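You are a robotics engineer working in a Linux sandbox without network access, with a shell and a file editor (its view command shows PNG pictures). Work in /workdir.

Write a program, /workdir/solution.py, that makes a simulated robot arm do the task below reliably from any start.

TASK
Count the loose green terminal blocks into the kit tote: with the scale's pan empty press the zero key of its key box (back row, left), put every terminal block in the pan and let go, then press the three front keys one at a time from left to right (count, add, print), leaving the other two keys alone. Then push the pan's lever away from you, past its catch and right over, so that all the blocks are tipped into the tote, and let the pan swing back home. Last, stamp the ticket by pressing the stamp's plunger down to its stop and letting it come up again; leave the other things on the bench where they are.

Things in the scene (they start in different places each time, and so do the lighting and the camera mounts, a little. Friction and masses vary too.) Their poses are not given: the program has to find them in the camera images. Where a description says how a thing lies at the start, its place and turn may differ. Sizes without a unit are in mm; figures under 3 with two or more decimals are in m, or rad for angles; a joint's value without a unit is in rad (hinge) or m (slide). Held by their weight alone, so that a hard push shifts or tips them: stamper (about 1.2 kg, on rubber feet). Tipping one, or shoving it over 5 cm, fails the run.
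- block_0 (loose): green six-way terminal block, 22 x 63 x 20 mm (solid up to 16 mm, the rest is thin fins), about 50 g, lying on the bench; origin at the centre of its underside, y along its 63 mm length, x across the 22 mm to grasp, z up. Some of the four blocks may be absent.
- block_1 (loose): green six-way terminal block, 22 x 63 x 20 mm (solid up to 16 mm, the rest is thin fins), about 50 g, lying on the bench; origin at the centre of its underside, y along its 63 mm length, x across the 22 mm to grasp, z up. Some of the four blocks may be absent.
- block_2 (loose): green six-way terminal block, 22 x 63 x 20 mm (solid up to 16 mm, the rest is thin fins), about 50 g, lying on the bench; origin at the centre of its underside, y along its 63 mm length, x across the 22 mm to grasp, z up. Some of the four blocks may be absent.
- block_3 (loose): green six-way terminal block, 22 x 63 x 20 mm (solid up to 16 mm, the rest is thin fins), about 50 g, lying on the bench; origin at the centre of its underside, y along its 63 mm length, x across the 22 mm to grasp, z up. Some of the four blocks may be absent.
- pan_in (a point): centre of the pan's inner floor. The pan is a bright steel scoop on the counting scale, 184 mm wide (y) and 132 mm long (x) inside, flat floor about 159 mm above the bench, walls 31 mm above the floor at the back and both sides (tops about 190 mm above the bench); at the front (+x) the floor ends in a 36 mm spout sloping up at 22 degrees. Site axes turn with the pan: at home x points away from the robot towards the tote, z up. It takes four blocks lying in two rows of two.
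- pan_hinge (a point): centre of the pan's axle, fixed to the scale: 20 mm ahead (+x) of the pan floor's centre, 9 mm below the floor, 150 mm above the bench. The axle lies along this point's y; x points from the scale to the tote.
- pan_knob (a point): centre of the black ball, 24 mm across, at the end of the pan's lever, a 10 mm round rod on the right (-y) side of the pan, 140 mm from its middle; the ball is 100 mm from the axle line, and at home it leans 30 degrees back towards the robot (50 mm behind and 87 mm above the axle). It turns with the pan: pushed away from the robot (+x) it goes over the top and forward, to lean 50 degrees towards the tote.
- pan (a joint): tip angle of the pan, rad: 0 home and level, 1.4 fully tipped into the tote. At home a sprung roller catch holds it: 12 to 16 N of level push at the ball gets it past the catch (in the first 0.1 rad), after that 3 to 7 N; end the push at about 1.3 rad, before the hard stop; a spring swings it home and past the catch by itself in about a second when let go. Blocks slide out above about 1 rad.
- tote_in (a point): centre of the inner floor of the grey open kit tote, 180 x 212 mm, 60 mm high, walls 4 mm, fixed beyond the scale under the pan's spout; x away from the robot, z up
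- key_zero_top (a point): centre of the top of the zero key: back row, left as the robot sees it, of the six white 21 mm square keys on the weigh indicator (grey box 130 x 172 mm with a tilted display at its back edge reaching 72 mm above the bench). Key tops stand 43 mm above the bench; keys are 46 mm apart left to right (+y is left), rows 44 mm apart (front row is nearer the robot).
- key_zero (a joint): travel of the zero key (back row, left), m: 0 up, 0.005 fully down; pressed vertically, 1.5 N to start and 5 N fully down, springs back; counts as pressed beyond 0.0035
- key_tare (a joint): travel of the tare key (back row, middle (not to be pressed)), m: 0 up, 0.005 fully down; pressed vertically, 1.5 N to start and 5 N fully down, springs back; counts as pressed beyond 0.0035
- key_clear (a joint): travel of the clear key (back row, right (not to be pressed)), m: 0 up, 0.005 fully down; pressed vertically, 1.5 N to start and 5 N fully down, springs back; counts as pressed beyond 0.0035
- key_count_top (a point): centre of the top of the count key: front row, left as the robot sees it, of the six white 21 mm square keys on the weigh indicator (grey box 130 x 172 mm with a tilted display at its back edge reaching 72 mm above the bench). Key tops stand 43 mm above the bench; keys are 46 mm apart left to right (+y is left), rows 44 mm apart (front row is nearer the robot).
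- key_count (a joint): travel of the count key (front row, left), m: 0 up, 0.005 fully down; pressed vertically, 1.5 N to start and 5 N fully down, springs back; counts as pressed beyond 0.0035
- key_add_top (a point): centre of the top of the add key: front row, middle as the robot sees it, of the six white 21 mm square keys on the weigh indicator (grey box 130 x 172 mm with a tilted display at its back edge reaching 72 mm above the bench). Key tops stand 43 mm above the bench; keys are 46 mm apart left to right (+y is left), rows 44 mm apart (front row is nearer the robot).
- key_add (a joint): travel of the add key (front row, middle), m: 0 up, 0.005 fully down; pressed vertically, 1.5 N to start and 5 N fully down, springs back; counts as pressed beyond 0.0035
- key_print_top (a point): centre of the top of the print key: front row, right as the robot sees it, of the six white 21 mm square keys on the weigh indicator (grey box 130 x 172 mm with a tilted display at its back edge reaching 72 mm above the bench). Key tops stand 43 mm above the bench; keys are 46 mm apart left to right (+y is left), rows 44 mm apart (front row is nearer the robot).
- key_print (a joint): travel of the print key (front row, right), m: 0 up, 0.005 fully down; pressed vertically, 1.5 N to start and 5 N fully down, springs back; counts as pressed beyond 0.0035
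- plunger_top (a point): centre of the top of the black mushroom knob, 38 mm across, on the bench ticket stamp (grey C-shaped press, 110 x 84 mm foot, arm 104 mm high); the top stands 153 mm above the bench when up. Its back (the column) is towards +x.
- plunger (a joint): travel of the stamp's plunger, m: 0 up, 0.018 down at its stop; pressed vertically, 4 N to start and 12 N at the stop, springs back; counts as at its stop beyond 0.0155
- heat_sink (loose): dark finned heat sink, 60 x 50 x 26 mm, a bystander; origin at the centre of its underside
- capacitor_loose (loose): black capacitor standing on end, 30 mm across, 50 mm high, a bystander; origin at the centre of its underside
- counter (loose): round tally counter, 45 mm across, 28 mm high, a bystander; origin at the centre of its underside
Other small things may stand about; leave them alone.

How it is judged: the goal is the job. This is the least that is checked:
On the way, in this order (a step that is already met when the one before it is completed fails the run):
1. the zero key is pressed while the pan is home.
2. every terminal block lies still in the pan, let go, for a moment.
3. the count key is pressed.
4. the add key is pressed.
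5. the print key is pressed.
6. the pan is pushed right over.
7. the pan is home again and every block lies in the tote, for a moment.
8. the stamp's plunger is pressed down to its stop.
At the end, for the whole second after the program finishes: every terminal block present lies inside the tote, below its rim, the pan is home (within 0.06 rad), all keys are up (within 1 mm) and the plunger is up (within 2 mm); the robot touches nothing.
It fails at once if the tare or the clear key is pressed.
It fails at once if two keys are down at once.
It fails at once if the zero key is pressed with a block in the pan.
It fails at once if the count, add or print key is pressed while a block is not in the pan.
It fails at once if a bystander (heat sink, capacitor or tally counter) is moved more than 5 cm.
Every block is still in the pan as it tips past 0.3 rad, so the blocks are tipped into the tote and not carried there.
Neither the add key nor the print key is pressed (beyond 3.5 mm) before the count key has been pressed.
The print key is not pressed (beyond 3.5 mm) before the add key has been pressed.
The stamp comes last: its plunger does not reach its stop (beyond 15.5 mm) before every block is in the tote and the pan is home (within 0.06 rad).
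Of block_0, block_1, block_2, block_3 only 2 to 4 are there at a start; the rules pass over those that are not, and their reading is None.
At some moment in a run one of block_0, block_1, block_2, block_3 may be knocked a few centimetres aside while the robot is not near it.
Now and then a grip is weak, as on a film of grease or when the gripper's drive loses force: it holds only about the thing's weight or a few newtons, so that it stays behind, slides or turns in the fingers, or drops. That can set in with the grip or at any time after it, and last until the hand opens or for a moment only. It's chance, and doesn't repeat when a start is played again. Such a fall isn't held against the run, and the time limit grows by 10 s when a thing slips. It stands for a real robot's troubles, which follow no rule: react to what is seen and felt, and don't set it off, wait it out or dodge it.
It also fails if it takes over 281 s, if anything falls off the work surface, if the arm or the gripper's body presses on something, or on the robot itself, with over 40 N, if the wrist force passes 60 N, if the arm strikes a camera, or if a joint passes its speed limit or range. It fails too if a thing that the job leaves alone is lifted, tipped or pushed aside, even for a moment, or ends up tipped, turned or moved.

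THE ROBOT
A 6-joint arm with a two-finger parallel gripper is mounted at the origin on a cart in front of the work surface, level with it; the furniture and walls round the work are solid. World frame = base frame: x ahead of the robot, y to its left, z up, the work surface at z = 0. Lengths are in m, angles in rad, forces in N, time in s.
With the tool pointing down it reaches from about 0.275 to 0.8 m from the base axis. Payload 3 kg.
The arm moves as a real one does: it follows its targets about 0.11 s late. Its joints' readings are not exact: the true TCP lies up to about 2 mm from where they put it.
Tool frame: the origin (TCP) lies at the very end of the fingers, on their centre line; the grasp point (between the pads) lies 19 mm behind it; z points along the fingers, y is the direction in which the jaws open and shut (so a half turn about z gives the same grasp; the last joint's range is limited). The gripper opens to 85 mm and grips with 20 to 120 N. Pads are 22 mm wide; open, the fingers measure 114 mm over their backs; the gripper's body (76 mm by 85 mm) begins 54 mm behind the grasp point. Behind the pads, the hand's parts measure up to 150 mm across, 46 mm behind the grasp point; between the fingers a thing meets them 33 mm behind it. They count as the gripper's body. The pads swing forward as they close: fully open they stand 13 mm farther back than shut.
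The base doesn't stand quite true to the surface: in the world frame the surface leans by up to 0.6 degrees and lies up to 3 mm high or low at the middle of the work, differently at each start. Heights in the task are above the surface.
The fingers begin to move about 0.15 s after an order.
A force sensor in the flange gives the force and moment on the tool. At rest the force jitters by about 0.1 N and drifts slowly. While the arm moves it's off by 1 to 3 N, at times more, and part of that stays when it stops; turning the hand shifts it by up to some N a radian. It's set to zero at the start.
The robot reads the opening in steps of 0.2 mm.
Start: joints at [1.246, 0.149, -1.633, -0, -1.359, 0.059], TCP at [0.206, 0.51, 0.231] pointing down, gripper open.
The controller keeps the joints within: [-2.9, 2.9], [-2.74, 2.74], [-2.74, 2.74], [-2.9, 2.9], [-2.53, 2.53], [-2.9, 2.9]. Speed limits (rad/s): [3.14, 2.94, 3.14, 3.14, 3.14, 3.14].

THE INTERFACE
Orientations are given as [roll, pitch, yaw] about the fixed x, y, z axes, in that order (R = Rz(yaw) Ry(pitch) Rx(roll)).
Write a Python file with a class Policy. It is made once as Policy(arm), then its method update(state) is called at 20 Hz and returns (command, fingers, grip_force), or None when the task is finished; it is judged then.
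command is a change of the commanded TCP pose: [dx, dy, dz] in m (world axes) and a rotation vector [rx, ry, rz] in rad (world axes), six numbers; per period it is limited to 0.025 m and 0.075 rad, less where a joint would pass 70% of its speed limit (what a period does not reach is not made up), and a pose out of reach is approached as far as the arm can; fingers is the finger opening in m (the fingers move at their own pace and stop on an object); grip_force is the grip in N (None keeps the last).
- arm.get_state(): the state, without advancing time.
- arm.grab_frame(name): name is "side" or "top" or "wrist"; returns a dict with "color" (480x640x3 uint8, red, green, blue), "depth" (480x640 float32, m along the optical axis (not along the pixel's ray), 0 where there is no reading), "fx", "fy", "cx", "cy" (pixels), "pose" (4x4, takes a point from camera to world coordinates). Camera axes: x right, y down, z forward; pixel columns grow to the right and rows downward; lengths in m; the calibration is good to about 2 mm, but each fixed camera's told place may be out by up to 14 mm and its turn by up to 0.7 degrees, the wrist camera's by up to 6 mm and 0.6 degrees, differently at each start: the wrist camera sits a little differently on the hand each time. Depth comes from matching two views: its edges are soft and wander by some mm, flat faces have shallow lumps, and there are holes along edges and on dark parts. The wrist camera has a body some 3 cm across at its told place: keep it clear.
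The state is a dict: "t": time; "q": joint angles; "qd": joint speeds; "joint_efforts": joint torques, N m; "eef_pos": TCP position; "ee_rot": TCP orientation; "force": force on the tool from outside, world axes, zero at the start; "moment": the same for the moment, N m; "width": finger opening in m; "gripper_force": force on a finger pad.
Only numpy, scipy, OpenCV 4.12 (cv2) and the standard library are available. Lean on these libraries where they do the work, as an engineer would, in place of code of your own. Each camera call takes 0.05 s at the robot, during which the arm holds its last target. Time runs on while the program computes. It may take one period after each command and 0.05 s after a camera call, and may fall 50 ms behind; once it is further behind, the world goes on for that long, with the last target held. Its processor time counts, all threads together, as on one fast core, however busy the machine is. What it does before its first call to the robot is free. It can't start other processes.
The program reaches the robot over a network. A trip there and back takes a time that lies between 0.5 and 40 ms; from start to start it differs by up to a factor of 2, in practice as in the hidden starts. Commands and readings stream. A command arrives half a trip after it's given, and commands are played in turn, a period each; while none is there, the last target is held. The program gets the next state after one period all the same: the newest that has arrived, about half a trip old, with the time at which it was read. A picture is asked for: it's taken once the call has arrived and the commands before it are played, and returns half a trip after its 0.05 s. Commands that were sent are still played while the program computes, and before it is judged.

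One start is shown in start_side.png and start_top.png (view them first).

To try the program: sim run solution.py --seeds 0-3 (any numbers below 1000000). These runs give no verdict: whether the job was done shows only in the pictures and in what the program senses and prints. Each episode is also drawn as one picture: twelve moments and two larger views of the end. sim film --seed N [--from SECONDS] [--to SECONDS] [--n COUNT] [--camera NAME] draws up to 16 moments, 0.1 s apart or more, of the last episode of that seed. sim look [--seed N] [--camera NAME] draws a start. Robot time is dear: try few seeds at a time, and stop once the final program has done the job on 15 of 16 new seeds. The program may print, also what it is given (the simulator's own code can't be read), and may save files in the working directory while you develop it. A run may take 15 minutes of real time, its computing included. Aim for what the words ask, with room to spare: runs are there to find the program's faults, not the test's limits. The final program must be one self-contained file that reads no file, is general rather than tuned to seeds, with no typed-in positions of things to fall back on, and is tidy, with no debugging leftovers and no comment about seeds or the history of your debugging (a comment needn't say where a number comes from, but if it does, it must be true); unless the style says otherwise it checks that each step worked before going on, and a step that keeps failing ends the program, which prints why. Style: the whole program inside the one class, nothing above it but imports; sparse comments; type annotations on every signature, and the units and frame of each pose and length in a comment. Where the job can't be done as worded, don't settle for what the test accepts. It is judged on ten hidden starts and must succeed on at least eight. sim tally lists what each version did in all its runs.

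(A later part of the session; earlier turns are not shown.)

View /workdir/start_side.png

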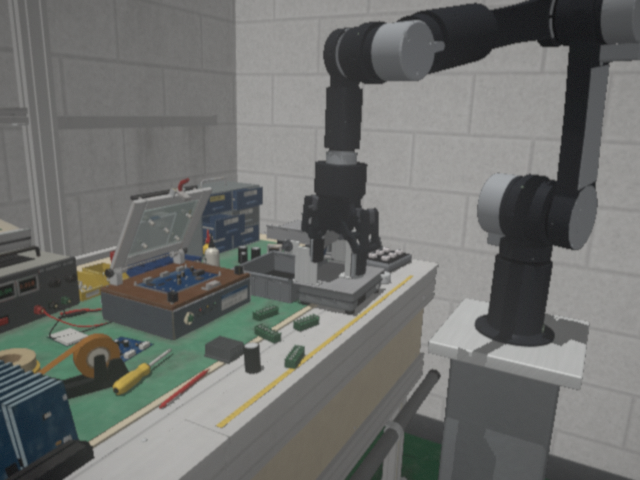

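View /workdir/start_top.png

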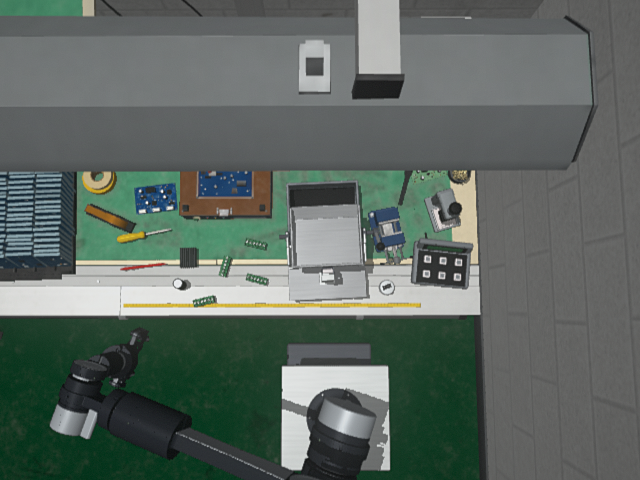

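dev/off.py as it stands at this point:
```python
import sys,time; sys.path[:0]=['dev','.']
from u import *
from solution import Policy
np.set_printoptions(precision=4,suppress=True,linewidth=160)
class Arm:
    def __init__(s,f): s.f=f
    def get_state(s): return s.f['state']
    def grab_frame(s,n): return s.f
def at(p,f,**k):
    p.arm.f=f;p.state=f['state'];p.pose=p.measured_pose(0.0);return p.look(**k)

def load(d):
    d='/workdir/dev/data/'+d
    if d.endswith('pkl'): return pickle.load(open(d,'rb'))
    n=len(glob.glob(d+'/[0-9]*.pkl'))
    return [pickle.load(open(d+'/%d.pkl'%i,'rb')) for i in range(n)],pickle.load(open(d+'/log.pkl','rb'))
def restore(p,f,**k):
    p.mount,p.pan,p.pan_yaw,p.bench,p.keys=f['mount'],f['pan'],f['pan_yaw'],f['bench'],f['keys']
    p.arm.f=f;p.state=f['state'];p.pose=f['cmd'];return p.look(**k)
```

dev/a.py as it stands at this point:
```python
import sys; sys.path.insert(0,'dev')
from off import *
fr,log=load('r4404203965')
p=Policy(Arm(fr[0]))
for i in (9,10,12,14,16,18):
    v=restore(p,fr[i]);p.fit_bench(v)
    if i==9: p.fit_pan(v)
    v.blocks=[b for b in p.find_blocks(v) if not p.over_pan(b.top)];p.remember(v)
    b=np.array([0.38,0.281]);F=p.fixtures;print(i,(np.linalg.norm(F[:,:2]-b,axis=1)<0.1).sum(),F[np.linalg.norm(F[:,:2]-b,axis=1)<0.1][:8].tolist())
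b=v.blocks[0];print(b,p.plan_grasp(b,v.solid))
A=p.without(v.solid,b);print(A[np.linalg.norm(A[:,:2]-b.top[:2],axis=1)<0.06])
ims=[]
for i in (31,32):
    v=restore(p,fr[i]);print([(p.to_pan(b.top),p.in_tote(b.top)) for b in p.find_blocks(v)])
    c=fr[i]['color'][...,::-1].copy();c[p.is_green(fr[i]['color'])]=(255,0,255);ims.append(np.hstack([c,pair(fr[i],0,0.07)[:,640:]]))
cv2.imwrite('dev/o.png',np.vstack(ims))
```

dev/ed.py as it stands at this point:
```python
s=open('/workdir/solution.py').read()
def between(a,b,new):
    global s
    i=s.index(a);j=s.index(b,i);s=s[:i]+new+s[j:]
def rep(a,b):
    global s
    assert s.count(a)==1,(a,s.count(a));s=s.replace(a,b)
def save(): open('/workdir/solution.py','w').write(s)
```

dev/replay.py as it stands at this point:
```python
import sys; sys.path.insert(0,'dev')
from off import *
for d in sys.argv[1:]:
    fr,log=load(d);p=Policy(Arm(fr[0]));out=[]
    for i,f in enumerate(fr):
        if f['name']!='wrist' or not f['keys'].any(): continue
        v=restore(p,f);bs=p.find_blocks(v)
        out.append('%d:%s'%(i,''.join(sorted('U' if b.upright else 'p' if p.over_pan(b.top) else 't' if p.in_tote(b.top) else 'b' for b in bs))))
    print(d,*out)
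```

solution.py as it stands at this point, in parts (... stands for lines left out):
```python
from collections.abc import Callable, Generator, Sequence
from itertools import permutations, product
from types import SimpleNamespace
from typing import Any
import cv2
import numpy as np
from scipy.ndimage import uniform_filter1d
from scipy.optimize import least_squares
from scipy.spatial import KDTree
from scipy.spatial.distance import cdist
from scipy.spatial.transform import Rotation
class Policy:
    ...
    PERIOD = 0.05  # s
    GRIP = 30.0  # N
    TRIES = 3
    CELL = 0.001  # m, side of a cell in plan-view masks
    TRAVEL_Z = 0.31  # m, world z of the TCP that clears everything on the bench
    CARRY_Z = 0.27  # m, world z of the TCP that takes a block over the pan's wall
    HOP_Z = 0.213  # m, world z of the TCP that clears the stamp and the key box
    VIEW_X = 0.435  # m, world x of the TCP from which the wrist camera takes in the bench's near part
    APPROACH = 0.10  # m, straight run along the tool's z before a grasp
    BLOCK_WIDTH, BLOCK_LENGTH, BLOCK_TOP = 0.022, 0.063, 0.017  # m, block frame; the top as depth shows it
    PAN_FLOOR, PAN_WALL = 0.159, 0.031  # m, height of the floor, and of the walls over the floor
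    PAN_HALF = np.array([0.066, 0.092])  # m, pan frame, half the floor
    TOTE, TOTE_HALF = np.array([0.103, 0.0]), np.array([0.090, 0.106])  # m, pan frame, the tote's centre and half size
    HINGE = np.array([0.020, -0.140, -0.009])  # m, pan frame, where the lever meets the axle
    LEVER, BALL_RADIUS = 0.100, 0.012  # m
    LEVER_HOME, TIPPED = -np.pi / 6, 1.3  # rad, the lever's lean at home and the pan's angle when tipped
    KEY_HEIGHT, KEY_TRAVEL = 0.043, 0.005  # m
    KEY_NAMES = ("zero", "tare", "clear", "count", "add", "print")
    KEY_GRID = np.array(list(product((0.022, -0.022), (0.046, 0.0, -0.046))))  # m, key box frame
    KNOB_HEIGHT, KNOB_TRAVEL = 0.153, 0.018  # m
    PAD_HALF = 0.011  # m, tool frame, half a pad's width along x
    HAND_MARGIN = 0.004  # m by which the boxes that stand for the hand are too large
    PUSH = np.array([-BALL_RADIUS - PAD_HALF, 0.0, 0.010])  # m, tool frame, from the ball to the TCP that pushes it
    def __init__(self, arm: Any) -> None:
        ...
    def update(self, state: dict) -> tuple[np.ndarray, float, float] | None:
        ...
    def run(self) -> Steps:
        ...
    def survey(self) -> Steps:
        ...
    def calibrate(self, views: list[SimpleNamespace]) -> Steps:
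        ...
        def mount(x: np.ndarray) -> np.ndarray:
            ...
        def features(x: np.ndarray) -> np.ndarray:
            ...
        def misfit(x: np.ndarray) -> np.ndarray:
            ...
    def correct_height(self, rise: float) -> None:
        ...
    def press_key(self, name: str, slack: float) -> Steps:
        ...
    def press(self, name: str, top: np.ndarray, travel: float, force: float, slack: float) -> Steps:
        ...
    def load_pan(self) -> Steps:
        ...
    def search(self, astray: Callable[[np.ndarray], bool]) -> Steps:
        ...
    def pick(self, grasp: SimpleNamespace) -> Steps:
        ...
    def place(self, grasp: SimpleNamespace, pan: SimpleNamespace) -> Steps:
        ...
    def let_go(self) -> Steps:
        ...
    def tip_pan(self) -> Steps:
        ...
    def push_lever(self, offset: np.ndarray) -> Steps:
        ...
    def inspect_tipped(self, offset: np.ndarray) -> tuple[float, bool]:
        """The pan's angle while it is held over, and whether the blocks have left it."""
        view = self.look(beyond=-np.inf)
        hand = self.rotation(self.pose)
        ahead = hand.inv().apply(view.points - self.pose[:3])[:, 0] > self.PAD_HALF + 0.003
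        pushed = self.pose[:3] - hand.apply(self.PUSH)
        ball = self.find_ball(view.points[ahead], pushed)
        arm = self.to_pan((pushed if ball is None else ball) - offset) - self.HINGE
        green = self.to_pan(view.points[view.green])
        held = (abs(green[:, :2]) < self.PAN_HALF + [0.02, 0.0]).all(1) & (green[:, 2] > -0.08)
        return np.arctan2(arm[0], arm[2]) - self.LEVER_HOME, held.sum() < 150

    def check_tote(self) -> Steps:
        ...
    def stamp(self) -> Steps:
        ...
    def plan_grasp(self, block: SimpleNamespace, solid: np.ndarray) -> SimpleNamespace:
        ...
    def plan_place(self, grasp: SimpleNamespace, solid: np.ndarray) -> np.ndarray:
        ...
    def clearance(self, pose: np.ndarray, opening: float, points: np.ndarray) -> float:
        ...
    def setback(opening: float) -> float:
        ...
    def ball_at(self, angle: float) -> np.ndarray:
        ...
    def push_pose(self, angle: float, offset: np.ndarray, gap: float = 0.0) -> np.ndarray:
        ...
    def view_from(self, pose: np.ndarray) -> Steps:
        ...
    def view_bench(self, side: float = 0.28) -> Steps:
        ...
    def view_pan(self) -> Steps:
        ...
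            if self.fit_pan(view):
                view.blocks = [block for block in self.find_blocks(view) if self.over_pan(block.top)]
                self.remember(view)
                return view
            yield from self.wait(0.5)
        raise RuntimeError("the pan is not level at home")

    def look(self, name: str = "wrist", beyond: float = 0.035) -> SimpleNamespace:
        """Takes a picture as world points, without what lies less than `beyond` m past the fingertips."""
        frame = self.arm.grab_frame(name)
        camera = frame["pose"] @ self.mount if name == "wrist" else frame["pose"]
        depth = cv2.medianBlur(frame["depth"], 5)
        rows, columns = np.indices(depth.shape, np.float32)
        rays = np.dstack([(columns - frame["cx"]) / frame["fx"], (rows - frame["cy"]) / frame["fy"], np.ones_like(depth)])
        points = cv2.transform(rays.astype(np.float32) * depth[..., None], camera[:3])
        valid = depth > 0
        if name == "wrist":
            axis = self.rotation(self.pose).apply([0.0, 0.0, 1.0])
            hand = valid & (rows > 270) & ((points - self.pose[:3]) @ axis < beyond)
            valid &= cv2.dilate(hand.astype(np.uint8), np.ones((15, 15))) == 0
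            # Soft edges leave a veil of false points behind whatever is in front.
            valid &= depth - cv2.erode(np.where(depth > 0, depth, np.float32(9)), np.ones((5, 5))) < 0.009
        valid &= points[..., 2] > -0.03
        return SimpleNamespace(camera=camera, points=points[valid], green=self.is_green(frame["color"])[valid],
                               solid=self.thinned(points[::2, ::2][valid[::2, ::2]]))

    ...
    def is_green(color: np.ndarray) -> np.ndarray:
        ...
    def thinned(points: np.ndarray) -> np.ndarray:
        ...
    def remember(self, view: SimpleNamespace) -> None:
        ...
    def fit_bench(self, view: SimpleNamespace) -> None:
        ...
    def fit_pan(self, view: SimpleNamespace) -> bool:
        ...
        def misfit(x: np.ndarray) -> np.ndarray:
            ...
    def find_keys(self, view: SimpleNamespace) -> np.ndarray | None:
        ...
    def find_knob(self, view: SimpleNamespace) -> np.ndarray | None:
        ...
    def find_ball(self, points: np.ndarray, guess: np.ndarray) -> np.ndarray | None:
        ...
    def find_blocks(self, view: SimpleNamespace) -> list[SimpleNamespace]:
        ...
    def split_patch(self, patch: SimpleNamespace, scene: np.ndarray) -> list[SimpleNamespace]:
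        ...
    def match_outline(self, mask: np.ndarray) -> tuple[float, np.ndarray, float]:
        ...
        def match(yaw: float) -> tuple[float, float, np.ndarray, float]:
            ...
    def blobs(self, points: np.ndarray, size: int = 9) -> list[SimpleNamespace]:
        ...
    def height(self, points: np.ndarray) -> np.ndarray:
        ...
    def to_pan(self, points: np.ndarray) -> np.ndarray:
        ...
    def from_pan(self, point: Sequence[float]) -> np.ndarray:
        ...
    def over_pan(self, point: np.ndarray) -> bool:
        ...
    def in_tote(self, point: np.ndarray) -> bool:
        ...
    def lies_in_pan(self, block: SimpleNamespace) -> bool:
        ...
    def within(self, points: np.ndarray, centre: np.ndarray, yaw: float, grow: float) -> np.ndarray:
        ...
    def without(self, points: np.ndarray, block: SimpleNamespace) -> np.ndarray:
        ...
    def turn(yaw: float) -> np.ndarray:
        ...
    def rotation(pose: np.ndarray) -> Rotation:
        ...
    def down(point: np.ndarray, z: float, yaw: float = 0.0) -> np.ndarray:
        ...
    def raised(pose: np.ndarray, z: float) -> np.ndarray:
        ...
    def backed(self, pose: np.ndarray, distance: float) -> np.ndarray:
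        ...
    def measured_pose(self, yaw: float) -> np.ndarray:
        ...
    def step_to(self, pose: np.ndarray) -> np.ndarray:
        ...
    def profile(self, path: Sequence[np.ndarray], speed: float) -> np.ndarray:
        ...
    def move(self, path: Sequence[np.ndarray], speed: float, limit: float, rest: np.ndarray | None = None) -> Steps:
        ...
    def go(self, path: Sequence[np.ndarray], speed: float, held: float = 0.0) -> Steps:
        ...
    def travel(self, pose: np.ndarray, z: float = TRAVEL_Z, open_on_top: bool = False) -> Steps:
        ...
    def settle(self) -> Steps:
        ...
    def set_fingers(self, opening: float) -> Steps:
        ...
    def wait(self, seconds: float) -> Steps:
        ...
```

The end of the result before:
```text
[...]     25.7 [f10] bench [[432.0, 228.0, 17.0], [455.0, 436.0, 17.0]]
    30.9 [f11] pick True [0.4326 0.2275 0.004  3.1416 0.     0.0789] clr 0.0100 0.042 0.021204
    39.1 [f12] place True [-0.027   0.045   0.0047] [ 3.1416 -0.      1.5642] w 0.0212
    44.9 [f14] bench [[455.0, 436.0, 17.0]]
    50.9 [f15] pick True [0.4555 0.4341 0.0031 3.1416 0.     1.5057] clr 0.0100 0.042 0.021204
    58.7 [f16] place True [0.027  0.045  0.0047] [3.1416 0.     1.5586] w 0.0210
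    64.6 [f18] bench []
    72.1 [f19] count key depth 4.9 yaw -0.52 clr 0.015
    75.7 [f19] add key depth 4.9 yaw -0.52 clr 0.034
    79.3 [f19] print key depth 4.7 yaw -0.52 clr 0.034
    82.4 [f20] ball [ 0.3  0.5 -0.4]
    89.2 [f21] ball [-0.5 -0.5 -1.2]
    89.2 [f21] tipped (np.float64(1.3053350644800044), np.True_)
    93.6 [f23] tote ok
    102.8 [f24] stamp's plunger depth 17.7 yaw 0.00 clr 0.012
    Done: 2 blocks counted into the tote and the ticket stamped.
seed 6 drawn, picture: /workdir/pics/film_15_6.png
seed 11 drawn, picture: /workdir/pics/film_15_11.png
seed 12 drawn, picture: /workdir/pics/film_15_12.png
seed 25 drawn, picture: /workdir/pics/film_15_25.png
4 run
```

```bash
cd /workdir; cat > dev/a.py <<'E'
import sys; sys.path.insert(0,'dev')
from off import *
fr,log=load('r5144794828')
p=Policy(Arm(fr[0]));ims=[]
for i in (17,20,21):
    v=restore(p,fr[i]);L=p.to_pan(v.solid);L=L[(abs(L[:,:2])<0.13).all(1)&(L[:,2]>-0.01)];L=L[np.argsort(L[:,2])]
    im=np.zeros((540,640,3),np.uint8)
    for q,c in zip(L,cm(L[:,2:3],-0.005,0.08,np.ones((len(L),1),bool))[:,0]): cv2.circle(im,(int(270-q[1]*2000),int(270-q[0]*2000)),2,c.tolist(),-1)
    ims.append(np.vstack([im,fr[i]['color'][...,::-1]]))
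cv2.imwrite('dev/o.png',np.hstack(ims))
fr,log=load('r5144825955')
p=Policy(Arm(fr[0]));ims=[]
for i in (3,4,5,6,7):
    f=dict(fr[i]);f['mount']=fr[9]['mount'];f['bench']=fr[8]['bench'];f['keys']=fr[9]['keys'];v=restore(p,f);p.remember(v)
for k in (0,3,4,5):
    top=p.keys[k];A=p.fixtures
    print(k,[round(1000*p.clearance(p.down(top,top[2]-0.005,y),0,A)) for y in np.radians(np.arange(-150,91,15))])
    pose=p.down(top,top[2]-0.005,0.26);A=A[np.linalg.norm(A-top,axis=1)<0.15];c=np.array([p.clearance(pose,0,a[None]) for a in A]);print(p.rotation(pose).inv().apply(A[np.argsort(c)[:4]]-pose[:3]),np.sort(c)[:4])
cv2.imwrite('dev/o2.png',np.hstack([pair(fr[7],0,0.17)]))
E
python3 dev/a.py
```

View /workdir/dev/o.png

View /workdir/dev/o2.png

```text
0 [10, 12, 12, 12, 13, 13, 12, 12, 10, 10, 12, 10, 10, 12, 12, 12, 13]
[[ 0.0225 -0.0722 -0.0576]
 [ 0.0256 -0.0723 -0.0574]
 [ 0.0294 -0.0727 -0.0576]
 [ 0.0318 -0.0727 -0.0577]] [0.0104 0.0106 0.0107 0.0107]
3 [5, 5, 7, 6, 4, 3, 2, 2, 2, 3, 4, 6, 7, 8, 7, 6, 4]
[[-0.0469  0.0267 -0.064 ]
 [-0.0464  0.0251 -0.0636]
 [-0.0475  0.043  -0.0634]
 [-0.047   0.0335 -0.0634]] [0.006  0.0064 0.0066 0.0066]
4 [3, 2, -3, -4, -4, -5, -3, -2, 1, 3, 4, 4, 3, 2, -3, -4, -4]
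[[-0.0449 -0.0084 -0.0663]
 [-0.0444 -0.01   -0.066 ]
 [-0.0436 -0.0132 -0.0659]
 [-0.0433 -0.008  -0.0658]] [0.0039 0.004  0.0041 0.0042]
5 [1, 0, -1, -1, -2, 3, 3, 5, 6, 6, 5, 3, 1, 0, -1, -1, -2]
[[-0.0419 -0.048  -0.0669]
 [-0.0413 -0.0394 -0.0669]
 [-0.0419 -0.0469 -0.0668]
 [-0.0416 -0.034  -0.0668]] [0.0031 0.0031 0.0032 0.0032]
```

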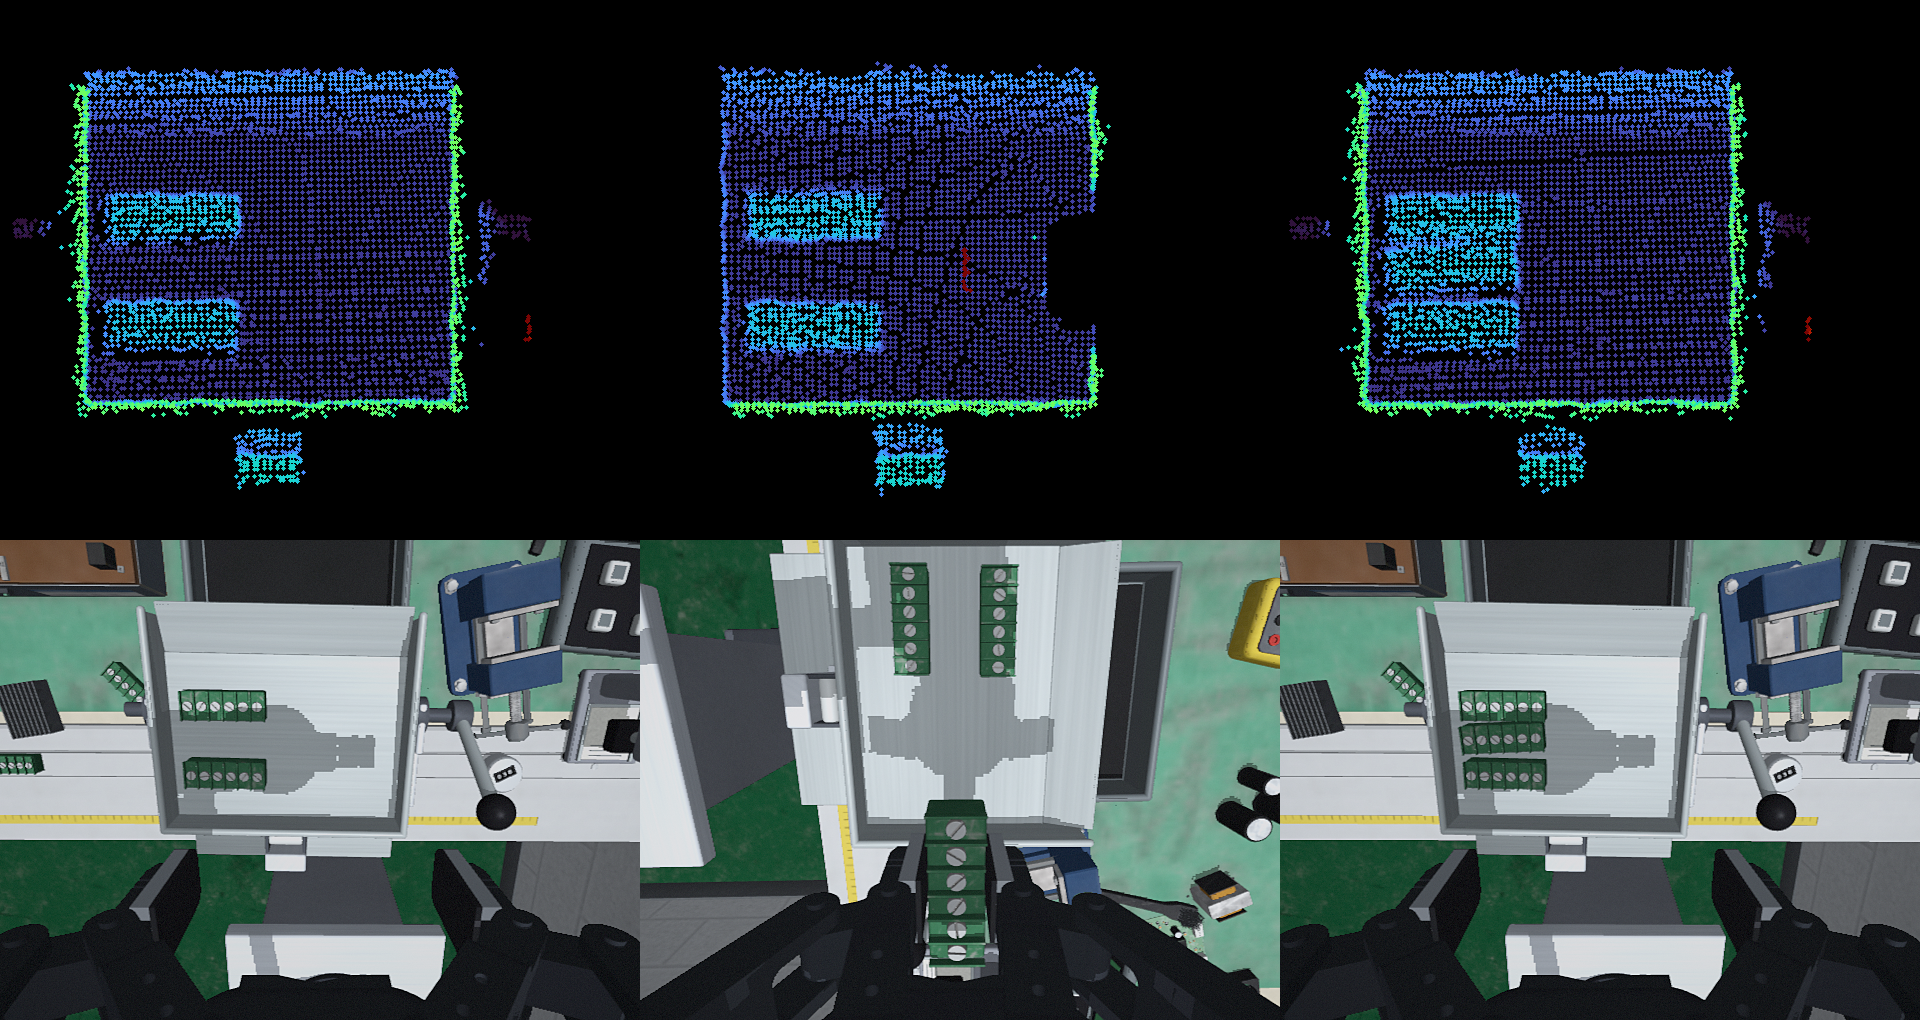

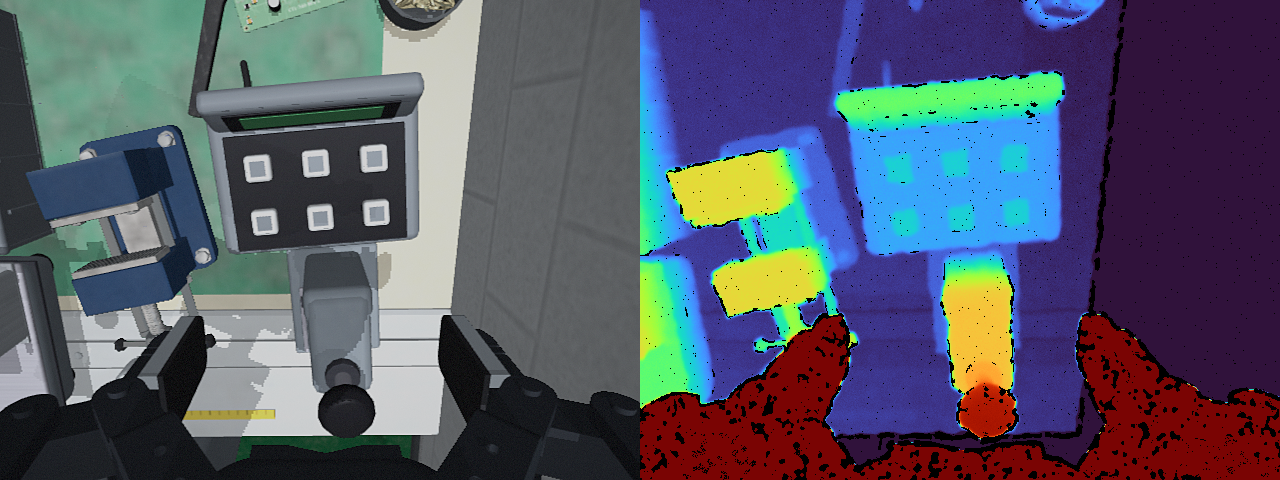

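```bash
cd /workdir; python3 - <<'E'
import sys; sys.path.insert(0,'dev')
from ed import *
rep('''            axis = self.rotation(self.pose).apply([0.0, 0.0, 1.0])
            hand = valid & (rows > 270) & ((points - self.pose[:3]) @ axis < beyond)
            valid &= cv2.dilate(hand.astype(np.uint8), np.ones((15, 15))) == 0
''','''            if hide_hand:
                local = cv2.transform(points - self.pose[:3].astype(np.float32), self.rotation(self.pose).as_matrix().T)
                hand = (local[..., 2] < 0.04) & ((rows > 290) | (np.linalg.norm(local, axis=2) < 0.06))
                valid &= cv2.dilate((valid & hand).astype(np.uint8), np.ones((23, 23))) == 0
''')
rep('''beyond: float = 0.035) -> SimpleNamespace:
        """Takes a picture as world points, without what lies less than `beyond` m past the fingertips."""''','''hide_hand: bool = True) -> SimpleNamespace:
        """Takes a picture as world points: all of them, which are green, and a thinned set for clearances."""''')
rep("self.look(beyond=-np.inf)","self.look(hide_hand=False)")
save()
E
python3 dev/replay.py r4404203965 r5144794828 r5144825955 r4911330585; cat -n solution.py; awk 'length>120{print FILENAME": "FNR": "length}' solution.py
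```

```text
r4404203965 5: 6: 7: 8: 9: 10:bbbb 11:bb 12:bbbb 13:bbb 14:bbbb 15:bbb 16:bbb 17:bbb 18:bb 19:bb 20:pp 21:ppp 22:b 23:b 24:ppp 25:pppp 26: 27:pppp 28:pppp 29:ttt 30:ttt 31:ttt 32:tttt 33: 34:tttt 35: 36:ttt 37: 38: 39: 40:
r5144794828 5: 6: 7: 8: 9: 10:bbbb 11:b 12: 13:bbbp 14:bbbp 15:bbb 16:p 17:bbpp 18:bbpp 19:b 20:pp 21:bppp 22:bp 23:b 24:ppp 25:pppp 26:pp 27:pppp 28:pppp 29:t 30:tttt 31:tttt 32: 33:
r5144825955 5: 6: 7: 8: 9: 10:bbbb 11:bbb 12: 13:bbp 14:bbb 15:b 16:b 17:bpp 18:bb 19:b 20:p 21:ppp 22:b 23:b 24:pp 25:pppp 26:p 27:pppp 28:pppp 29:ttt 30:tt 31:tttt 32: 33:
r4911330585 5: 6: 7: 8: 9:b 10:bb 11:bb 12:Ub 13:b 14:U 15:U 16:U 17: 18:p 19: 20:p 21:p 22:pt 23: 24:p 25:p 26:pt 27: 28:p 29:p 30:pt 31: 32:p 33:p 34:pt 35: 36:p 37:p 38:pt 39: 40:p 41:p 42:pt
     1	from collections.abc import Callable, Generator, Sequence
     2	from itertools import permutations, product
     3	from types import SimpleNamespace
     4	from typing import Any
     5	
     6	import cv2
     7	import numpy as np
     8	from scipy.ndimage import uniform_filter1d
     9	from scipy.optimize import least_squares
    10	from scipy.spatial import KDTree
    11	from scipy.spatial.distance import cdist
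    12	from scipy.spatial.transform import Rotation
    13	
    14	
    15	class Policy:
    16	    """Counts the terminal blocks into the tote and stamps the ticket.
    17	
    18	    Units are m, rad, N and s. Points and poses are in the world frame unless a comment says otherwise.
    19	    A pose is the TCP's [x, y, z, roll, pitch, yaw], with roll near pi and yaw not wrapped.
    20	    A height is measured from the bench. The pan frame has its origin at the centre of the pan's floor.
    21	    """
    22	
    23	    Steps = Generator[np.ndarray, None, Any]  # yields one command a period
    24	
    25	    PERIOD = 0.05  # s
    26	    GRIP = 30.0  # N
    27	    TRIES = 3
    28	    CELL = 0.001  # m, side of a cell in plan-view masks
    29	    TRAVEL_Z = 0.31  # m, world z of the TCP that clears everything on the bench
    30	    CARRY_Z = 0.27  # m, world z of the TCP that takes a block over the pan's wall
    31	    HOP_Z = 0.213  # m, world z of the TCP that clears the stamp and the key box
    32	    VIEW_X = 0.435  # m, world x of the TCP from which the wrist camera takes in the bench's near part
    33	    APPROACH = 0.10  # m, straight run along the tool's z before a grasp
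    34	
    35	    BLOCK_WIDTH, BLOCK_LENGTH, BLOCK_TOP = 0.022, 0.063, 0.017  # m, block frame; the top as depth shows it
    36	    PAN_FLOOR, PAN_WALL = 0.159, 0.031  # m, height of the floor, and of the walls over the floor
    37	    PAN_HALF = np.array([0.066, 0.092])  # m, pan frame, half the floor
    38	    TOTE, TOTE_HALF = np.array([0.103, 0.0]), np.array([0.090, 0.106])  # m, pan frame, the tote's centre and half size
    39	    HINGE = np.array([0.020, -0.140, -0.009])  # m, pan frame, where the lever meets the axle
    40	    LEVER, BALL_RADIUS = 0.100, 0.012  # m
    41	    LEVER_HOME, TIPPED = -np.pi / 6, 1.3  # rad, the lever's lean at home and the pan's angle when tipped
    42	    KEY_HEIGHT, KEY_TRAVEL = 0.043, 0.005  # m
    43	    KEY_NAMES = ("zero", "tare", "clear", "count", "add", "print")
    44	    KEY_GRID = np.array(list(product((0.022, -0.022), (0.046, 0.0, -0.046))))  # m, key box frame
    45	    KNOB_HEIGHT, KNOB_TRAVEL = 0.153, 0.018  # m
    46	    PAD_HALF = 0.011  # m, tool frame, half a pad's width along x
    47	    HAND_MARGIN = 0.004  # m by which the boxes that stand for the hand are too large
    48	    PUSH = np.array([-BALL_RADIUS - PAD_HALF, 0.0, 0.010])  # m, tool frame, from the ball to the TCP that pushes it
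    49	
    50	    def __init__(self, arm: Any) -> None:
    51	        self.arm = arm
    52	        self.state = arm.get_state()
    53	        self.pose = self.measured_pose(0.0)  # commanded pose
    54	        self.opening = 0.085  # m
    55	        self.mount = np.eye(4)  # true wrist camera frame to told wrist camera frame
    56	        self.bench = np.zeros(3)  # the bench is z = a x + b y + c
    57	        self.pan = np.zeros(3)  # centre of the pan's floor
    58	        self.pan_yaw = 0.0
    59	        self.keys = np.zeros((6, 3))  # centres of the key tops
    60	        self.knob = np.zeros(3)  # top of the stamp's knob
    61	        self.fixtures = np.zeros((0, 3))  # points on the tall things round the work
    62	        self.total = 0  # blocks known to be there
    63	        self.job = self.run()
    64	
    65	    def update(self, state: dict) -> tuple[np.ndarray, float, float] | None:
    66	        self.state = state
    67	        command = next(self.job, None)
    68	        return None if command is None else (command, self.opening, self.GRIP)
    69	
    70	    # ---- The job ----
    71	
    72	    def run(self) -> Steps:
    73	        try:
    74	            yield from self.survey()
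    75	            stop = yield from self.press_key("zero", 0.011)
    76	            self.correct_height(stop + self.KEY_TRAVEL - self.keys[0, 2])
    77	            yield from self.load_pan()
    78	            for name in ("count", "add", "print"):
    79	                yield from self.press_key(name, 0.004)
    80	            yield from self.tip_pan()
    81	            yield from self.check_tote()
    82	            yield from self.stamp()
    83	            print(f"Done: {self.total} blocks counted into the tote and the ticket stamped.")
    84	        except RuntimeError as why:
    85	            print(f"Stopped: {why}.")
    86	            yield from self.move([self.raised(self.pose, self.TRAVEL_Z)], 0.1, np.inf)
    87	        yield from self.wait(0.3)
    88	
    89	    def survey(self) -> Steps:
    90	        """Finds everything, checks that the pan is empty and calibrates the wrist camera."""
    91	        points = self.look("top").points
    92	        reach = np.hypot(points[:, 0], points[:, 1])
    93	        patches = self.blobs(points[(abs(points[:, 2] - self.PAN_FLOOR - 0.01) < 0.035) & (abs(reach - 0.55) < 0.25)])
    94	        if not patches:
    95	            raise RuntimeError("the scale's pan is not in sight")
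    96	        self.pan = np.r_[max(patches, key=lambda patch: patch.area).centre, self.PAN_FLOOR]
    97	        views = [(yield from self.view_bench(0.38)), (yield from self.view_pan())]
    98	        self.total = len(views[0].blocks)
    99	        if views[1].blocks:
   100	            raise RuntimeError("the pan is not empty, so the scale can't be zeroed")
   101	
   102	        keys = knob = None
   103	        for y, x in product((-0.35, -0.45, -0.25), (-0.11, 0.04)):  # m, pan frame
   104	            views.append((yield from self.view_from(self.down(self.from_pan([x, y, 0.0]), self.TRAVEL_Z))))
   105	            self.fit_bench(views[-1])
   106	            keys = self.find_keys(views[-1]) if keys is None else keys
   107	            knob = self.find_knob(views[-1]) if knob is None else knob
   108	            if keys is not None and knob is not None:
   109	                break
   110	        else:
   111	            raise RuntimeError("the key box or the stamp is not in sight")
   112	        self.keys, self.knob = keys, knob
   113	        yield from self.calibrate(views)
   114	
   115	    def calibrate(self, views: list[SimpleNamespace]) -> Steps:
   116	        """Fits the wrist camera's mounting so that keys and bench agree from three sides; redoes the earlier views."""
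   117	        centre, seen = self.keys.mean(0), []
   118	        for yaw in (-2.4, -1.2, 0.0):
   119	            spot = centre - 0.02 * np.array([np.cos(yaw), np.sin(yaw), 0.0])
   120	            view = yield from self.view_from(self.down(spot, self.HOP_Z, yaw))
   121	            views.append(view)
   122	            self.fit_bench(view)
   123	            keys = self.find_keys(view)
   124	            if keys is not None:
   125	                normal = np.r_[-self.bench[:2], 1.0] @ view.camera[:3, :3]  # camera frame
   126	                seen.append((view.camera, (keys - view.camera[:3, 3]) @ view.camera[:3, :3], normal))
   127	        if len(seen) < 2:
   128	            raise RuntimeError("the keys could not be seen from two sides")
   129	
   130	        def mount(x: np.ndarray) -> np.ndarray:
   131	            matrix = np.eye(4)
   132	            matrix[:3, :3], matrix[:3, 3] = Rotation.from_rotvec(x[:3]).as_matrix(), x[3:]
   133	            return matrix
   134	
   135	        def features(x: np.ndarray) -> np.ndarray:
   136	            cameras = [(camera @ mount(x), keys, normal) for camera, keys, normal in seen]
   137	            return np.array([np.vstack([keys @ camera[:3, :3].T + camera[:3, 3], 0.6 * camera[:3, :3] @ normal])
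   138	                             for camera, keys, normal in cameras])
   139	
   140	        def misfit(x: np.ndarray) -> np.ndarray:
   141	            found = features(x)
   142	            return np.r_[(found - found.mean(0)).ravel(), 0.05 * x[:3], 0.1 * x[3:]]
   143	
   144	        fit = least_squares(misfit, np.zeros(6), x_scale=0.01)
   145	        if abs(fit.fun).max() > 0.004:
   146	            raise RuntimeError("the views of the keys disagree")
   147	        self.mount = mount(fit.x)
   148	        self.keys = features(fit.x).mean(0)[:6]
   149	        self.fixtures = np.zeros((0, 3))
   150	        for view in views:
   151	            change = view.camera @ self.mount @ np.linalg.inv(view.camera)
   152	            view.solid = view.solid @ change[:3, :3].T + change[:3, 3]
   153	            self.remember(view)
   154	
   155	    def correct_height(self, rise: float) -> None:
   156	        """Takes in that things were felt `rise` m higher than the wrist camera saw them."""
   157	        self.mount[:3, 3] += rise * self.look().camera[2, :3]
   158	        self.keys[:, 2] += rise
   159	        self.fixtures[:, 2] += rise
   160	
   161	    def press_key(self, name: str, slack: float) -> Steps:
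   162	        top = self.keys[self.KEY_NAMES.index(name)]
   163	        return (yield from self.press(f"{name} key", top, self.KEY_TRAVEL, 10.0, slack))
   164	
   165	    def press(self, name: str, top: np.ndarray, travel: float, force: float, slack: float) -> Steps:
   166	        """Presses with shut fingers to a stop expected `travel` +- `slack` m under `top`; returns its z."""
   167	        self.opening = 0.0
   168	        around = self.fixtures[np.linalg.norm(self.fixtures - top, axis=1) > 0.03]
   169	        poses = [self.down(top, top[2] - travel, yaw) for yaw in np.radians(np.arange(-150, 91, 15))]
   170	        pose = max(poses, key=lambda pose: min(self.clearance(pose, 0.0, around), 0.015)
   171	                   - 0.002 * abs(pose[5] - self.pose[5]))
   172	        above = self.raised(pose, top[2] + 0.010 + slack)
   173	        if np.linalg.norm(above[:2] - self.pose[:2]) < 0.06 and abs(above[5] - self.pose[5]) < 0.01:
   174	            yield from self.go([above], 0.1)
   175	        else:
   176	            yield from self.travel(above)
   177	        for _ in range(self.TRIES):
   178	            yield from self.go([self.raised(pose, top[2] + slack + 0.002)], 0.04)
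   179	            yield from self.settle()
   180	            rest, touch, push = self.state["force"][2], -np.inf, 0.0
   181	            for step in self.profile([self.raised(pose, pose[2] - slack - 0.005)], 0.008):
   182	                stop, push = self.state["eef_pos"][2], self.state["force"][2] - rest
   183	                if push > 2.0 or self.state["gripper_force"] > 0.3:
   184	                    touch = max(touch, stop)
   185	                if push > force:
   186	                    break
   187	                yield self.step_to(step)
   188	            yield from self.move([self.raised(pose, top[2] + 0.003)], 0.025, np.inf)
   189	            yield from self.move([above], 0.06, np.inf)
   190	            if push > force and abs(stop - pose[2]) < slack and touch - stop > 0.7 * travel:
   191	                return stop
   192	        raise RuntimeError(f"the {name} did not go down to its stop")
   193	
   194	    def load_pan(self) -> Steps:
   195	        """Moves blocks until all of them are seen lying in the pan."""
   196	        self.opening = 0.085
   197	        pan = yield from self.view_pan()
   198	        setbacks = 0
   199	        while setbacks < 2 * self.TRIES:
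   200	            view = yield from self.view_bench()
   201	            loose = view.blocks
   202	            self.total = max(self.total, len(loose))
   203	            if not loose:
   204	                view = pan = yield from self.view_pan()
   205	                loose = [block for block in pan.blocks if not self.lies_in_pan(block)]
   206	                if not loose and len(pan.blocks) >= max(self.total, 1):
   207	                    self.total = len(pan.blocks)
   208	                    return
   209	            if not loose:
   210	                view = yield from self.search(lambda top: not self.over_pan(top))
   211	                loose = view.blocks
   212	            grasps = [self.plan_grasp(block, view.solid) for block in loose]
   213	            grasp = max(grasps, key=lambda grasp: grasp.score, default=None)
   214	            done = grasp is not None and (yield from self.pick(grasp)) and (yield from self.place(grasp, pan))
   215	            setbacks = 0 if done and view is not pan else setbacks + 1
   216	            yield from self.let_go()
   217	            if done:
   218	                pan = yield from self.view_pan()
   219	        raise RuntimeError("not every block could be found and put in the pan")
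   220	
   221	    def search(self, astray: Callable[[np.ndarray], bool]) -> Steps:
   222	        """Looks all round the scale for a block that has got away."""
   223	        for spot in ([-0.16, 0.0], [0.11, 0.0], [-0.12, 0.2], [0.06, 0.2], [-0.08, 0.45], [-0.06, -0.2]):  # m, pan frame
   224	            view = yield from self.view_from(self.down(self.from_pan([*spot, 0.0]), self.TRAVEL_Z))
   225	            view.blocks = [block for block in self.find_blocks(view) if astray(block.top)]
   226	            if view.blocks:
   227	                break
   228	        return view
   229	
   230	    def pick(self, grasp: SimpleNamespace) -> Steps:
   231	        if grasp.clearance < -self.HAND_MARGIN:
   232	            print("There is no room to grasp a block.")
   233	            return False
   234	        self.opening = grasp.opening
   235	        yield from self.travel(self.backed(grasp.pose, self.APPROACH), self.CARRY_Z)
   236	        yield from self.settle()
   237	        view = self.look()
   238	        same = [block for block in self.find_blocks(view) if np.linalg.norm(block.top - grasp.block.top) < 0.008]
   239	        if not same or (abs(np.sin(same[0].yaw - grasp.block.yaw)) > 0.2 and not grasp.block.upright):
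   240	            print("A block has moved: looking again.")
   241	            return False
< truncated lines 246-584 >
....area < 0.0007]).reshape(-1, 3)
   581	        diagonal = self.KEY_GRID[0] - self.KEY_GRID[5]
   582	        for first, last in permutations(tops[:, :2], 2):
   583	            yaw = np.arctan2(*(first - last)[::-1]) - np.arctan2(*diagonal[::-1])
   584	            gaps = cdist((first + last) / 2 + self.KEY_GRID @ self.turn(yaw).T, tops[:, :2])
   585	            if np.cos(yaw) > 0.3 and gaps.min(1).max() < 0.005:
   586	                return tops[gaps.argmin(1)]
   587	        return None
   588	
   589	    def find_knob(self, view: SimpleNamespace) -> np.ndarray | None:
   590	        points = view.points[abs(self.height(view.points) - self.KNOB_HEIGHT + 0.002) < 0.010]
   591	        for patch in self.blobs(points):
   592	            if 0.0007 < patch.area < 0.0015 and max(patch.mask.shape) * self.CELL < 0.046 and abs(
   593	                    self.to_pan(patch.points[0])[1]) > 0.17:
   594	                middle = np.linalg.norm(patch.points[:, :2] - patch.centre, axis=1) < 0.007
   595	                if middle.any():
   596	                    return np.r_[patch.centre, np.median(patch.points[middle, 2])]
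   597	        return None
   598	
   599	    def find_ball(self, points: np.ndarray, guess: np.ndarray) -> np.ndarray | None:
   600	        """The centre of the lever's ball, if it is seen near the guess."""
   601	        points = points[np.linalg.norm(points - guess, axis=1) < 0.022]
   602	        if len(points) < 80:
   603	            return None
   604	        points = points[points[:, 2] > np.percentile(points[:, 2], 97) - 0.009]
   605	        start = np.r_[np.median(points[:, :2], axis=0), points[:, 2].max() - self.BALL_RADIUS]
   606	        fit = least_squares(lambda centre: np.linalg.norm(points - centre, axis=1) - self.BALL_RADIUS, start,
   607	                            loss="cauchy", f_scale=0.001)
   608	        return fit.x if np.linalg.norm(fit.x - guess) < 0.010 else None
   609	
   610	    def find_blocks(self, view: SimpleNamespace) -> list[SimpleNamespace]:
   611	        """Each block as the centre of its top, the yaw of its length and whether it stands on end."""
   612	        heights = self.height(view.points)
   613	        off_display = np.linalg.norm(view.points[:, :2] - self.keys[:, :2].mean(0), axis=1) > 0.12
   614	        blocks = []
   615	        for layer in (off_display & (heights > 0.010) & (heights < 0.13), heights > self.PAN_FLOOR + 0.005):
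   616	            for patch in self.blobs(view.points[layer & view.green]):
   617	                top = np.r_[patch.centre, np.percentile(patch.points[:, 2], 90)]
   618	                support = self.pan[2] if self.over_pan(top) else top[2] - self.height(top)
   619	                small = patch.area > 0.00025 and max(patch.mask.shape) * self.CELL < 0.036
   620	                if small and abs(top[2] - support - self.BLOCK_LENGTH) < 0.006:
   621	                    yaw = np.radians(cv2.minAreaRect(np.argwhere(patch.mask).astype(np.float32))[2])
   622	                    blocks.append(SimpleNamespace(top=top, yaw=yaw, upright=True))
   623	                else:
   624	                    blocks += self.split_patch(patch, view.points[layer & (view.points[:, 2] < top[2] + 0.01)])
   625	        return blocks
   626	
   627	    def split_patch(self, patch: SimpleNamespace, scene: np.ndarray) -> list[SimpleNamespace]:
   628	        """The lying blocks that make up a green patch; `scene` is the points of any colour at its level."""
   629	        mask, blocks = patch.mask.astype(np.float32), []
   630	        cells = np.indices(mask.shape).reshape(2, -1).T * self.CELL + patch.corner
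   631	        while mask.sum() > 600:
   632	            cover, cell, yaw = self.match_outline(mask)
   633	            if cover < 0.55:
   634	                break
   635	            own = (mask > 0).ravel() & self.within(cells, patch.corner + cell * self.CELL, yaw, 0.003)
   636	            mask[own.reshape(mask.shape)] = 0.0
   637	            centre, axis = cells[own].mean(0), np.linalg.eigh(np.cov(cells[own].T))[1][:, 1]
   638	            yaw = (np.arctan2(axis[1], axis[0]) + np.pi / 2) % np.pi - np.pi / 2
   639	            points = patch.points[self.within(patch.points, centre, yaw, -0.002)]
   640	            if len(points) > max(30, 0.4 * self.within(scene, centre, yaw, -0.002).sum()):
   641	                along = (points[:, :2] - centre) @ axis
   642	                level = points[:, 2] - np.polyfit(along, points[:, 2], 1)[0] * along
   643	                blocks.append(SimpleNamespace(top=np.r_[centre, np.percentile(level, 70)], yaw=yaw, upright=False))
   644	        return blocks
   645	
   646	    def match_outline(self, mask: np.ndarray) -> tuple[float, np.ndarray, float]:
   647	        """Lays a block's outline on a plan-view mask: the share of it covered, its cell and its yaw."""
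   648	        cells = (np.indices((77, 77)).reshape(2, -1).T - 38) * self.CELL
   649	
   650	        def match(yaw: float) -> tuple[float, float, np.ndarray, float]:
   651	            body, core, ring = (self.within(cells, np.zeros(2), yaw, grow).reshape(77, 77) for grow in (0.0, -0.003, 0.003))
   652	            kernel = (body + 0.5 * core - 0.3 * ring).astype(np.float32)
   653	            score = cv2.GaussianBlur(cv2.filter2D(mask, -1, kernel, borderType=cv2.BORDER_CONSTANT), (0, 0), 1.5)
   654	            row, column = np.unravel_index(score.argmax(), score.shape)
   655	            return score[row, column], score[row, column] / kernel[body].sum(), np.array([row, column]), yaw
   656	
   657	        return max(map(match, np.radians(np.arange(-90, 90, 7.5))), key=lambda found: found[0])[1:]
   658	
   659	    def blobs(self, points: np.ndarray, size: int = 9) -> list[SimpleNamespace]:
   660	        """Patches of the points in plan view, with gaps and slivers under `size` cells taken out."""
   661	        points = points[np.hypot(points[:, 0], points[:, 1]) < 0.9]
   662	        if not len(points):
   663	            return []
   664	        corner = points[:, :2].min(0) - size * self.CELL
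   665	        cells = np.rint((points[:, :2] - corner) / self.CELL).astype(int)
   666	        mask = np.zeros(cells.max(0) + size + 1, np.uint8)
   667	        mask[tuple(cells.T)] = 1
   668	        disc = cv2.getStructuringElement(cv2.MORPH_ELLIPSE, (size, size))
   669	        mask = cv2.morphologyEx(cv2.morphologyEx(mask, cv2.MORPH_CLOSE, disc), cv2.MORPH_OPEN, disc)
   670	        _, labels, stats, centres = cv2.connectedComponentsWithStats(mask)
   671	        owner = labels[tuple(cells.T)]
   672	        return [SimpleNamespace(points=points[owner == label], area=area * self.CELL ** 2,
   673	                                centre=corner + centres[label, ::-1] * self.CELL,
   674	                                mask=labels[row:row + rows, column:column + columns] == label,
   675	                                corner=corner + np.array([row, column]) * self.CELL)
   676	                for label, (column, row, columns, rows, area) in enumerate(stats) if label and (owner == label).any()]
   677	
   678	    # ---- Geometry ----
   679	
   680	    def height(self, points: np.ndarray) -> np.ndarray:
   681	        return points[..., 2] - points[..., :2] @ self.bench[:2] - self.bench[2]
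   682	
   683	    def to_pan(self, points: np.ndarray) -> np.ndarray:
   684	        return (points - self.pan) @ Rotation.from_euler("z", self.pan_yaw).as_matrix()
   685	
   686	    def from_pan(self, point: Sequence[float]) -> np.ndarray:
   687	        return self.pan + Rotation.from_euler("z", self.pan_yaw).apply(point)
   688	
   689	    def over_pan(self, point: np.ndarray) -> bool:
   690	        local = self.to_pan(point)
   691	        return bool(local[2] > 0.0 and (abs(local[:2]) < self.PAN_HALF + 0.04).all())
   692	
   693	    def in_tote(self, point: np.ndarray) -> bool:
   694	        return bool((abs(self.to_pan(point)[:2] - self.TOTE) < self.TOTE_HALF).all() and self.height(point) < 0.065)
   695	
   696	    def lies_in_pan(self, block: SimpleNamespace) -> bool:
   697	        local = self.to_pan(block.top)
   698	        return bool(local[2] < 0.027 and (abs(local[:2]) < self.PAN_HALF - 0.004).all())
   699	
   700	    def within(self, points: np.ndarray, centre: np.ndarray, yaw: float, grow: float) -> np.ndarray:
   701	        """Which points lie, in plan view, inside a block's outline grown by `grow` m."""
   702	        local = (points[:, :2] - centre[:2]) @ self.turn(yaw)
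   703	        return (abs(local) <= np.array([self.BLOCK_LENGTH, self.BLOCK_WIDTH]) / 2 + grow).all(1)
   704	
   705	    def without(self, points: np.ndarray, block: SimpleNamespace) -> np.ndarray:
   706	        """The points less those on the block, on its soft edge and on what it lies on."""
   707	        rise = points[:, 2] - block.top[2]
   708	        own = self.within(points, block.top, block.yaw, 0.004) & (rise < 0.012)
   709	        edge = self.within(points, block.top, block.yaw, 0.011) & (rise < -0.006)
   710	        return points[~own & ~edge & (rise > 0.006 - self.BLOCK_TOP)]
   711	
   712	    @staticmethod
   713	    def turn(yaw: float) -> np.ndarray:
   714	        return np.array([[np.cos(yaw), -np.sin(yaw)], [np.sin(yaw), np.cos(yaw)]])
   715	
   716	    @staticmethod
   717	    def rotation(pose: np.ndarray) -> Rotation:
   718	        return Rotation.from_euler("xyz", pose[3:])
   719	
   720	    @staticmethod
   721	    def down(point: np.ndarray, z: float, yaw: float = 0.0) -> np.ndarray:
   722	        return np.array([point[0], point[1], z, np.pi, 0.0, yaw])
   723	
   724	    @staticmethod
   725	    def raised(pose: np.ndarray, z: float) -> np.ndarray:
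   726	        return np.r_[pose[:2], z, pose[3:]]
   727	
   728	    def backed(self, pose: np.ndarray, distance: float) -> np.ndarray:
   729	        """The pose drawn back by `distance` m along the tool's z."""
   730	        return np.r_[pose[:3] - self.rotation(pose).apply([0.0, 0.0, distance]), pose[3:]]
   731	
   732	    # ---- Moving ----
   733	
   734	    def measured_pose(self, yaw: float) -> np.ndarray:
   735	        """The pose the joints report, with its yaw taken nearest to `yaw`."""
   736	        near = np.array([np.pi, 0.0, yaw])
   737	        return np.r_[self.state["eef_pos"], near + (self.state["ee_rot"] - near + np.pi) % (2 * np.pi) - np.pi]
   738	
   739	    def step_to(self, pose: np.ndarray) -> np.ndarray:
   740	        command = np.r_[pose[:3] - self.pose[:3], (self.rotation(pose) * self.rotation(self.pose).inv()).as_rotvec()]
   741	        self.pose = pose.copy()
   742	        return command
   743	
   744	    def profile(self, path: Sequence[np.ndarray], speed: float) -> np.ndarray:
   745	        """One pose a period along the path at `speed` m/s, with its ends and corners rounded off."""
   746	        path = np.array([self.pose, *path])
   747	        legs = np.diff(path, axis=0)
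   748	        lengths, turns = np.linalg.norm(legs[:, :3], axis=1), np.linalg.norm(legs[:, 3:], axis=1)
   749	        times = np.r_[0.0, np.cumsum(np.max([lengths / speed, turns / 1.3, (2.5 * lengths + turns) / 1.9], axis=0))]
   750	        ramp = 1 + 2 * int(np.clip(15 * speed, 1, 4))  # periods
   751	        ticks = np.arange(1 - ramp // 2, np.ceil(times[-1] / self.PERIOD) + ramp // 2 + 1) * self.PERIOD
   752	        poses = np.column_stack([np.interp(ticks, times, values) for values in path.T])
   753	        return uniform_filter1d(poses, ramp, axis=0, mode="nearest")
   754	
   755	    def move(self, path: Sequence[np.ndarray], speed: float, limit: float, rest: np.ndarray | None = None) -> Steps:
   756	        """Follows the path; stops and returns True if the force gets `limit` N away from `rest`."""
   757	        rest = self.state["force"].copy() if rest is None else rest
   758	        for pose in self.profile(path, speed):
   759	            if np.linalg.norm(self.state["force"] - rest) > limit:
   760	                yield self.step_to(self.measured_pose(self.pose[5]))
   761	                return True
   762	            yield self.step_to(pose)
   763	        return False
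   764	
   765	    def go(self, path: Sequence[np.ndarray], speed: float, held: float = 0.0) -> Steps:
   766	        """Follows a path through free air; returns False if a thing `held` m wide leaves the fingers."""
   767	        limit = max(np.linalg.norm(self.state["force"]) + 10.0, 25.0)  # N
   768	        for pose in self.profile(path, speed):
   769	            if np.linalg.norm(self.state["force"]) > limit:
   770	                yield self.step_to(self.measured_pose(self.pose[5]))
   771	                raise RuntimeError("the hand ran into something")
   772	            if self.state["width"] < min(held - 0.008, 0.012):
   773	                return False
   774	            yield self.step_to(pose)
   775	        return True
   776	
   777	    def travel(self, pose: np.ndarray, z: float = TRAVEL_Z, open_on_top: bool = False) -> Steps:
   778	        """Goes to the pose by way of height z, unless both are above the stamp and well clear of the scale."""
   779	        if max(self.to_pan(np.array([self.pose[:3], pose[:3]]))[:, 1]) < -0.27:
   780	            z = self.HOP_Z
   781	        z = max(z, min(self.pose[2], pose[2]))
   782	        up = self.raised(self.pose, max(z, self.pose[2]))
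   783	        if open_on_top and self.opening < 0.085:
   784	            yield from self.go([up], 0.3)
   785	            self.opening = 0.085
   786	        yield from self.go([up, self.raised(pose, max(z, pose[2])), pose], 0.3)
   787	
   788	    def settle(self) -> Steps:
   789	        """Waits for the arm to catch up, and makes up what the controller left out."""
   790	        for _ in range(self.TRIES):
   791	            for period in range(20):
   792	                yield np.zeros(6)
   793	                if period >= 4 and abs(self.state["qd"]).max() < 0.012:
   794	                    break
   795	            goal, reached = self.pose, self.measured_pose(self.pose[5])
   796	            if np.linalg.norm(goal[:3] - reached[:3]) < 0.003 and abs(goal[3:] - reached[3:]).max() < 0.015:
   797	                return
   798	            self.pose = reached
   799	            yield from self.go([goal], 0.1)
   800	        raise RuntimeError("the arm can't reach its target")
   801	
   802	    def set_fingers(self, opening: float) -> Steps:
   803	        self.opening = opening
   804	        yield from self.wait(0.3)
   805	        for _ in range(30):
   806	            before = self.state["width"]
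   807	            yield from self.wait(0.1)
   808	            if abs(self.state["width"] - before) < 0.0003:
   809	                return
   810	
   811	    def wait(self, seconds: float) -> Steps:
   812	        for _ in range(round(seconds / self.PERIOD)):
   813	            yield np.zeros(6)
solution.py: 223: 121
solution.py: 283: 121
solution.py: 500: 122
solution.py: 651: 124
```

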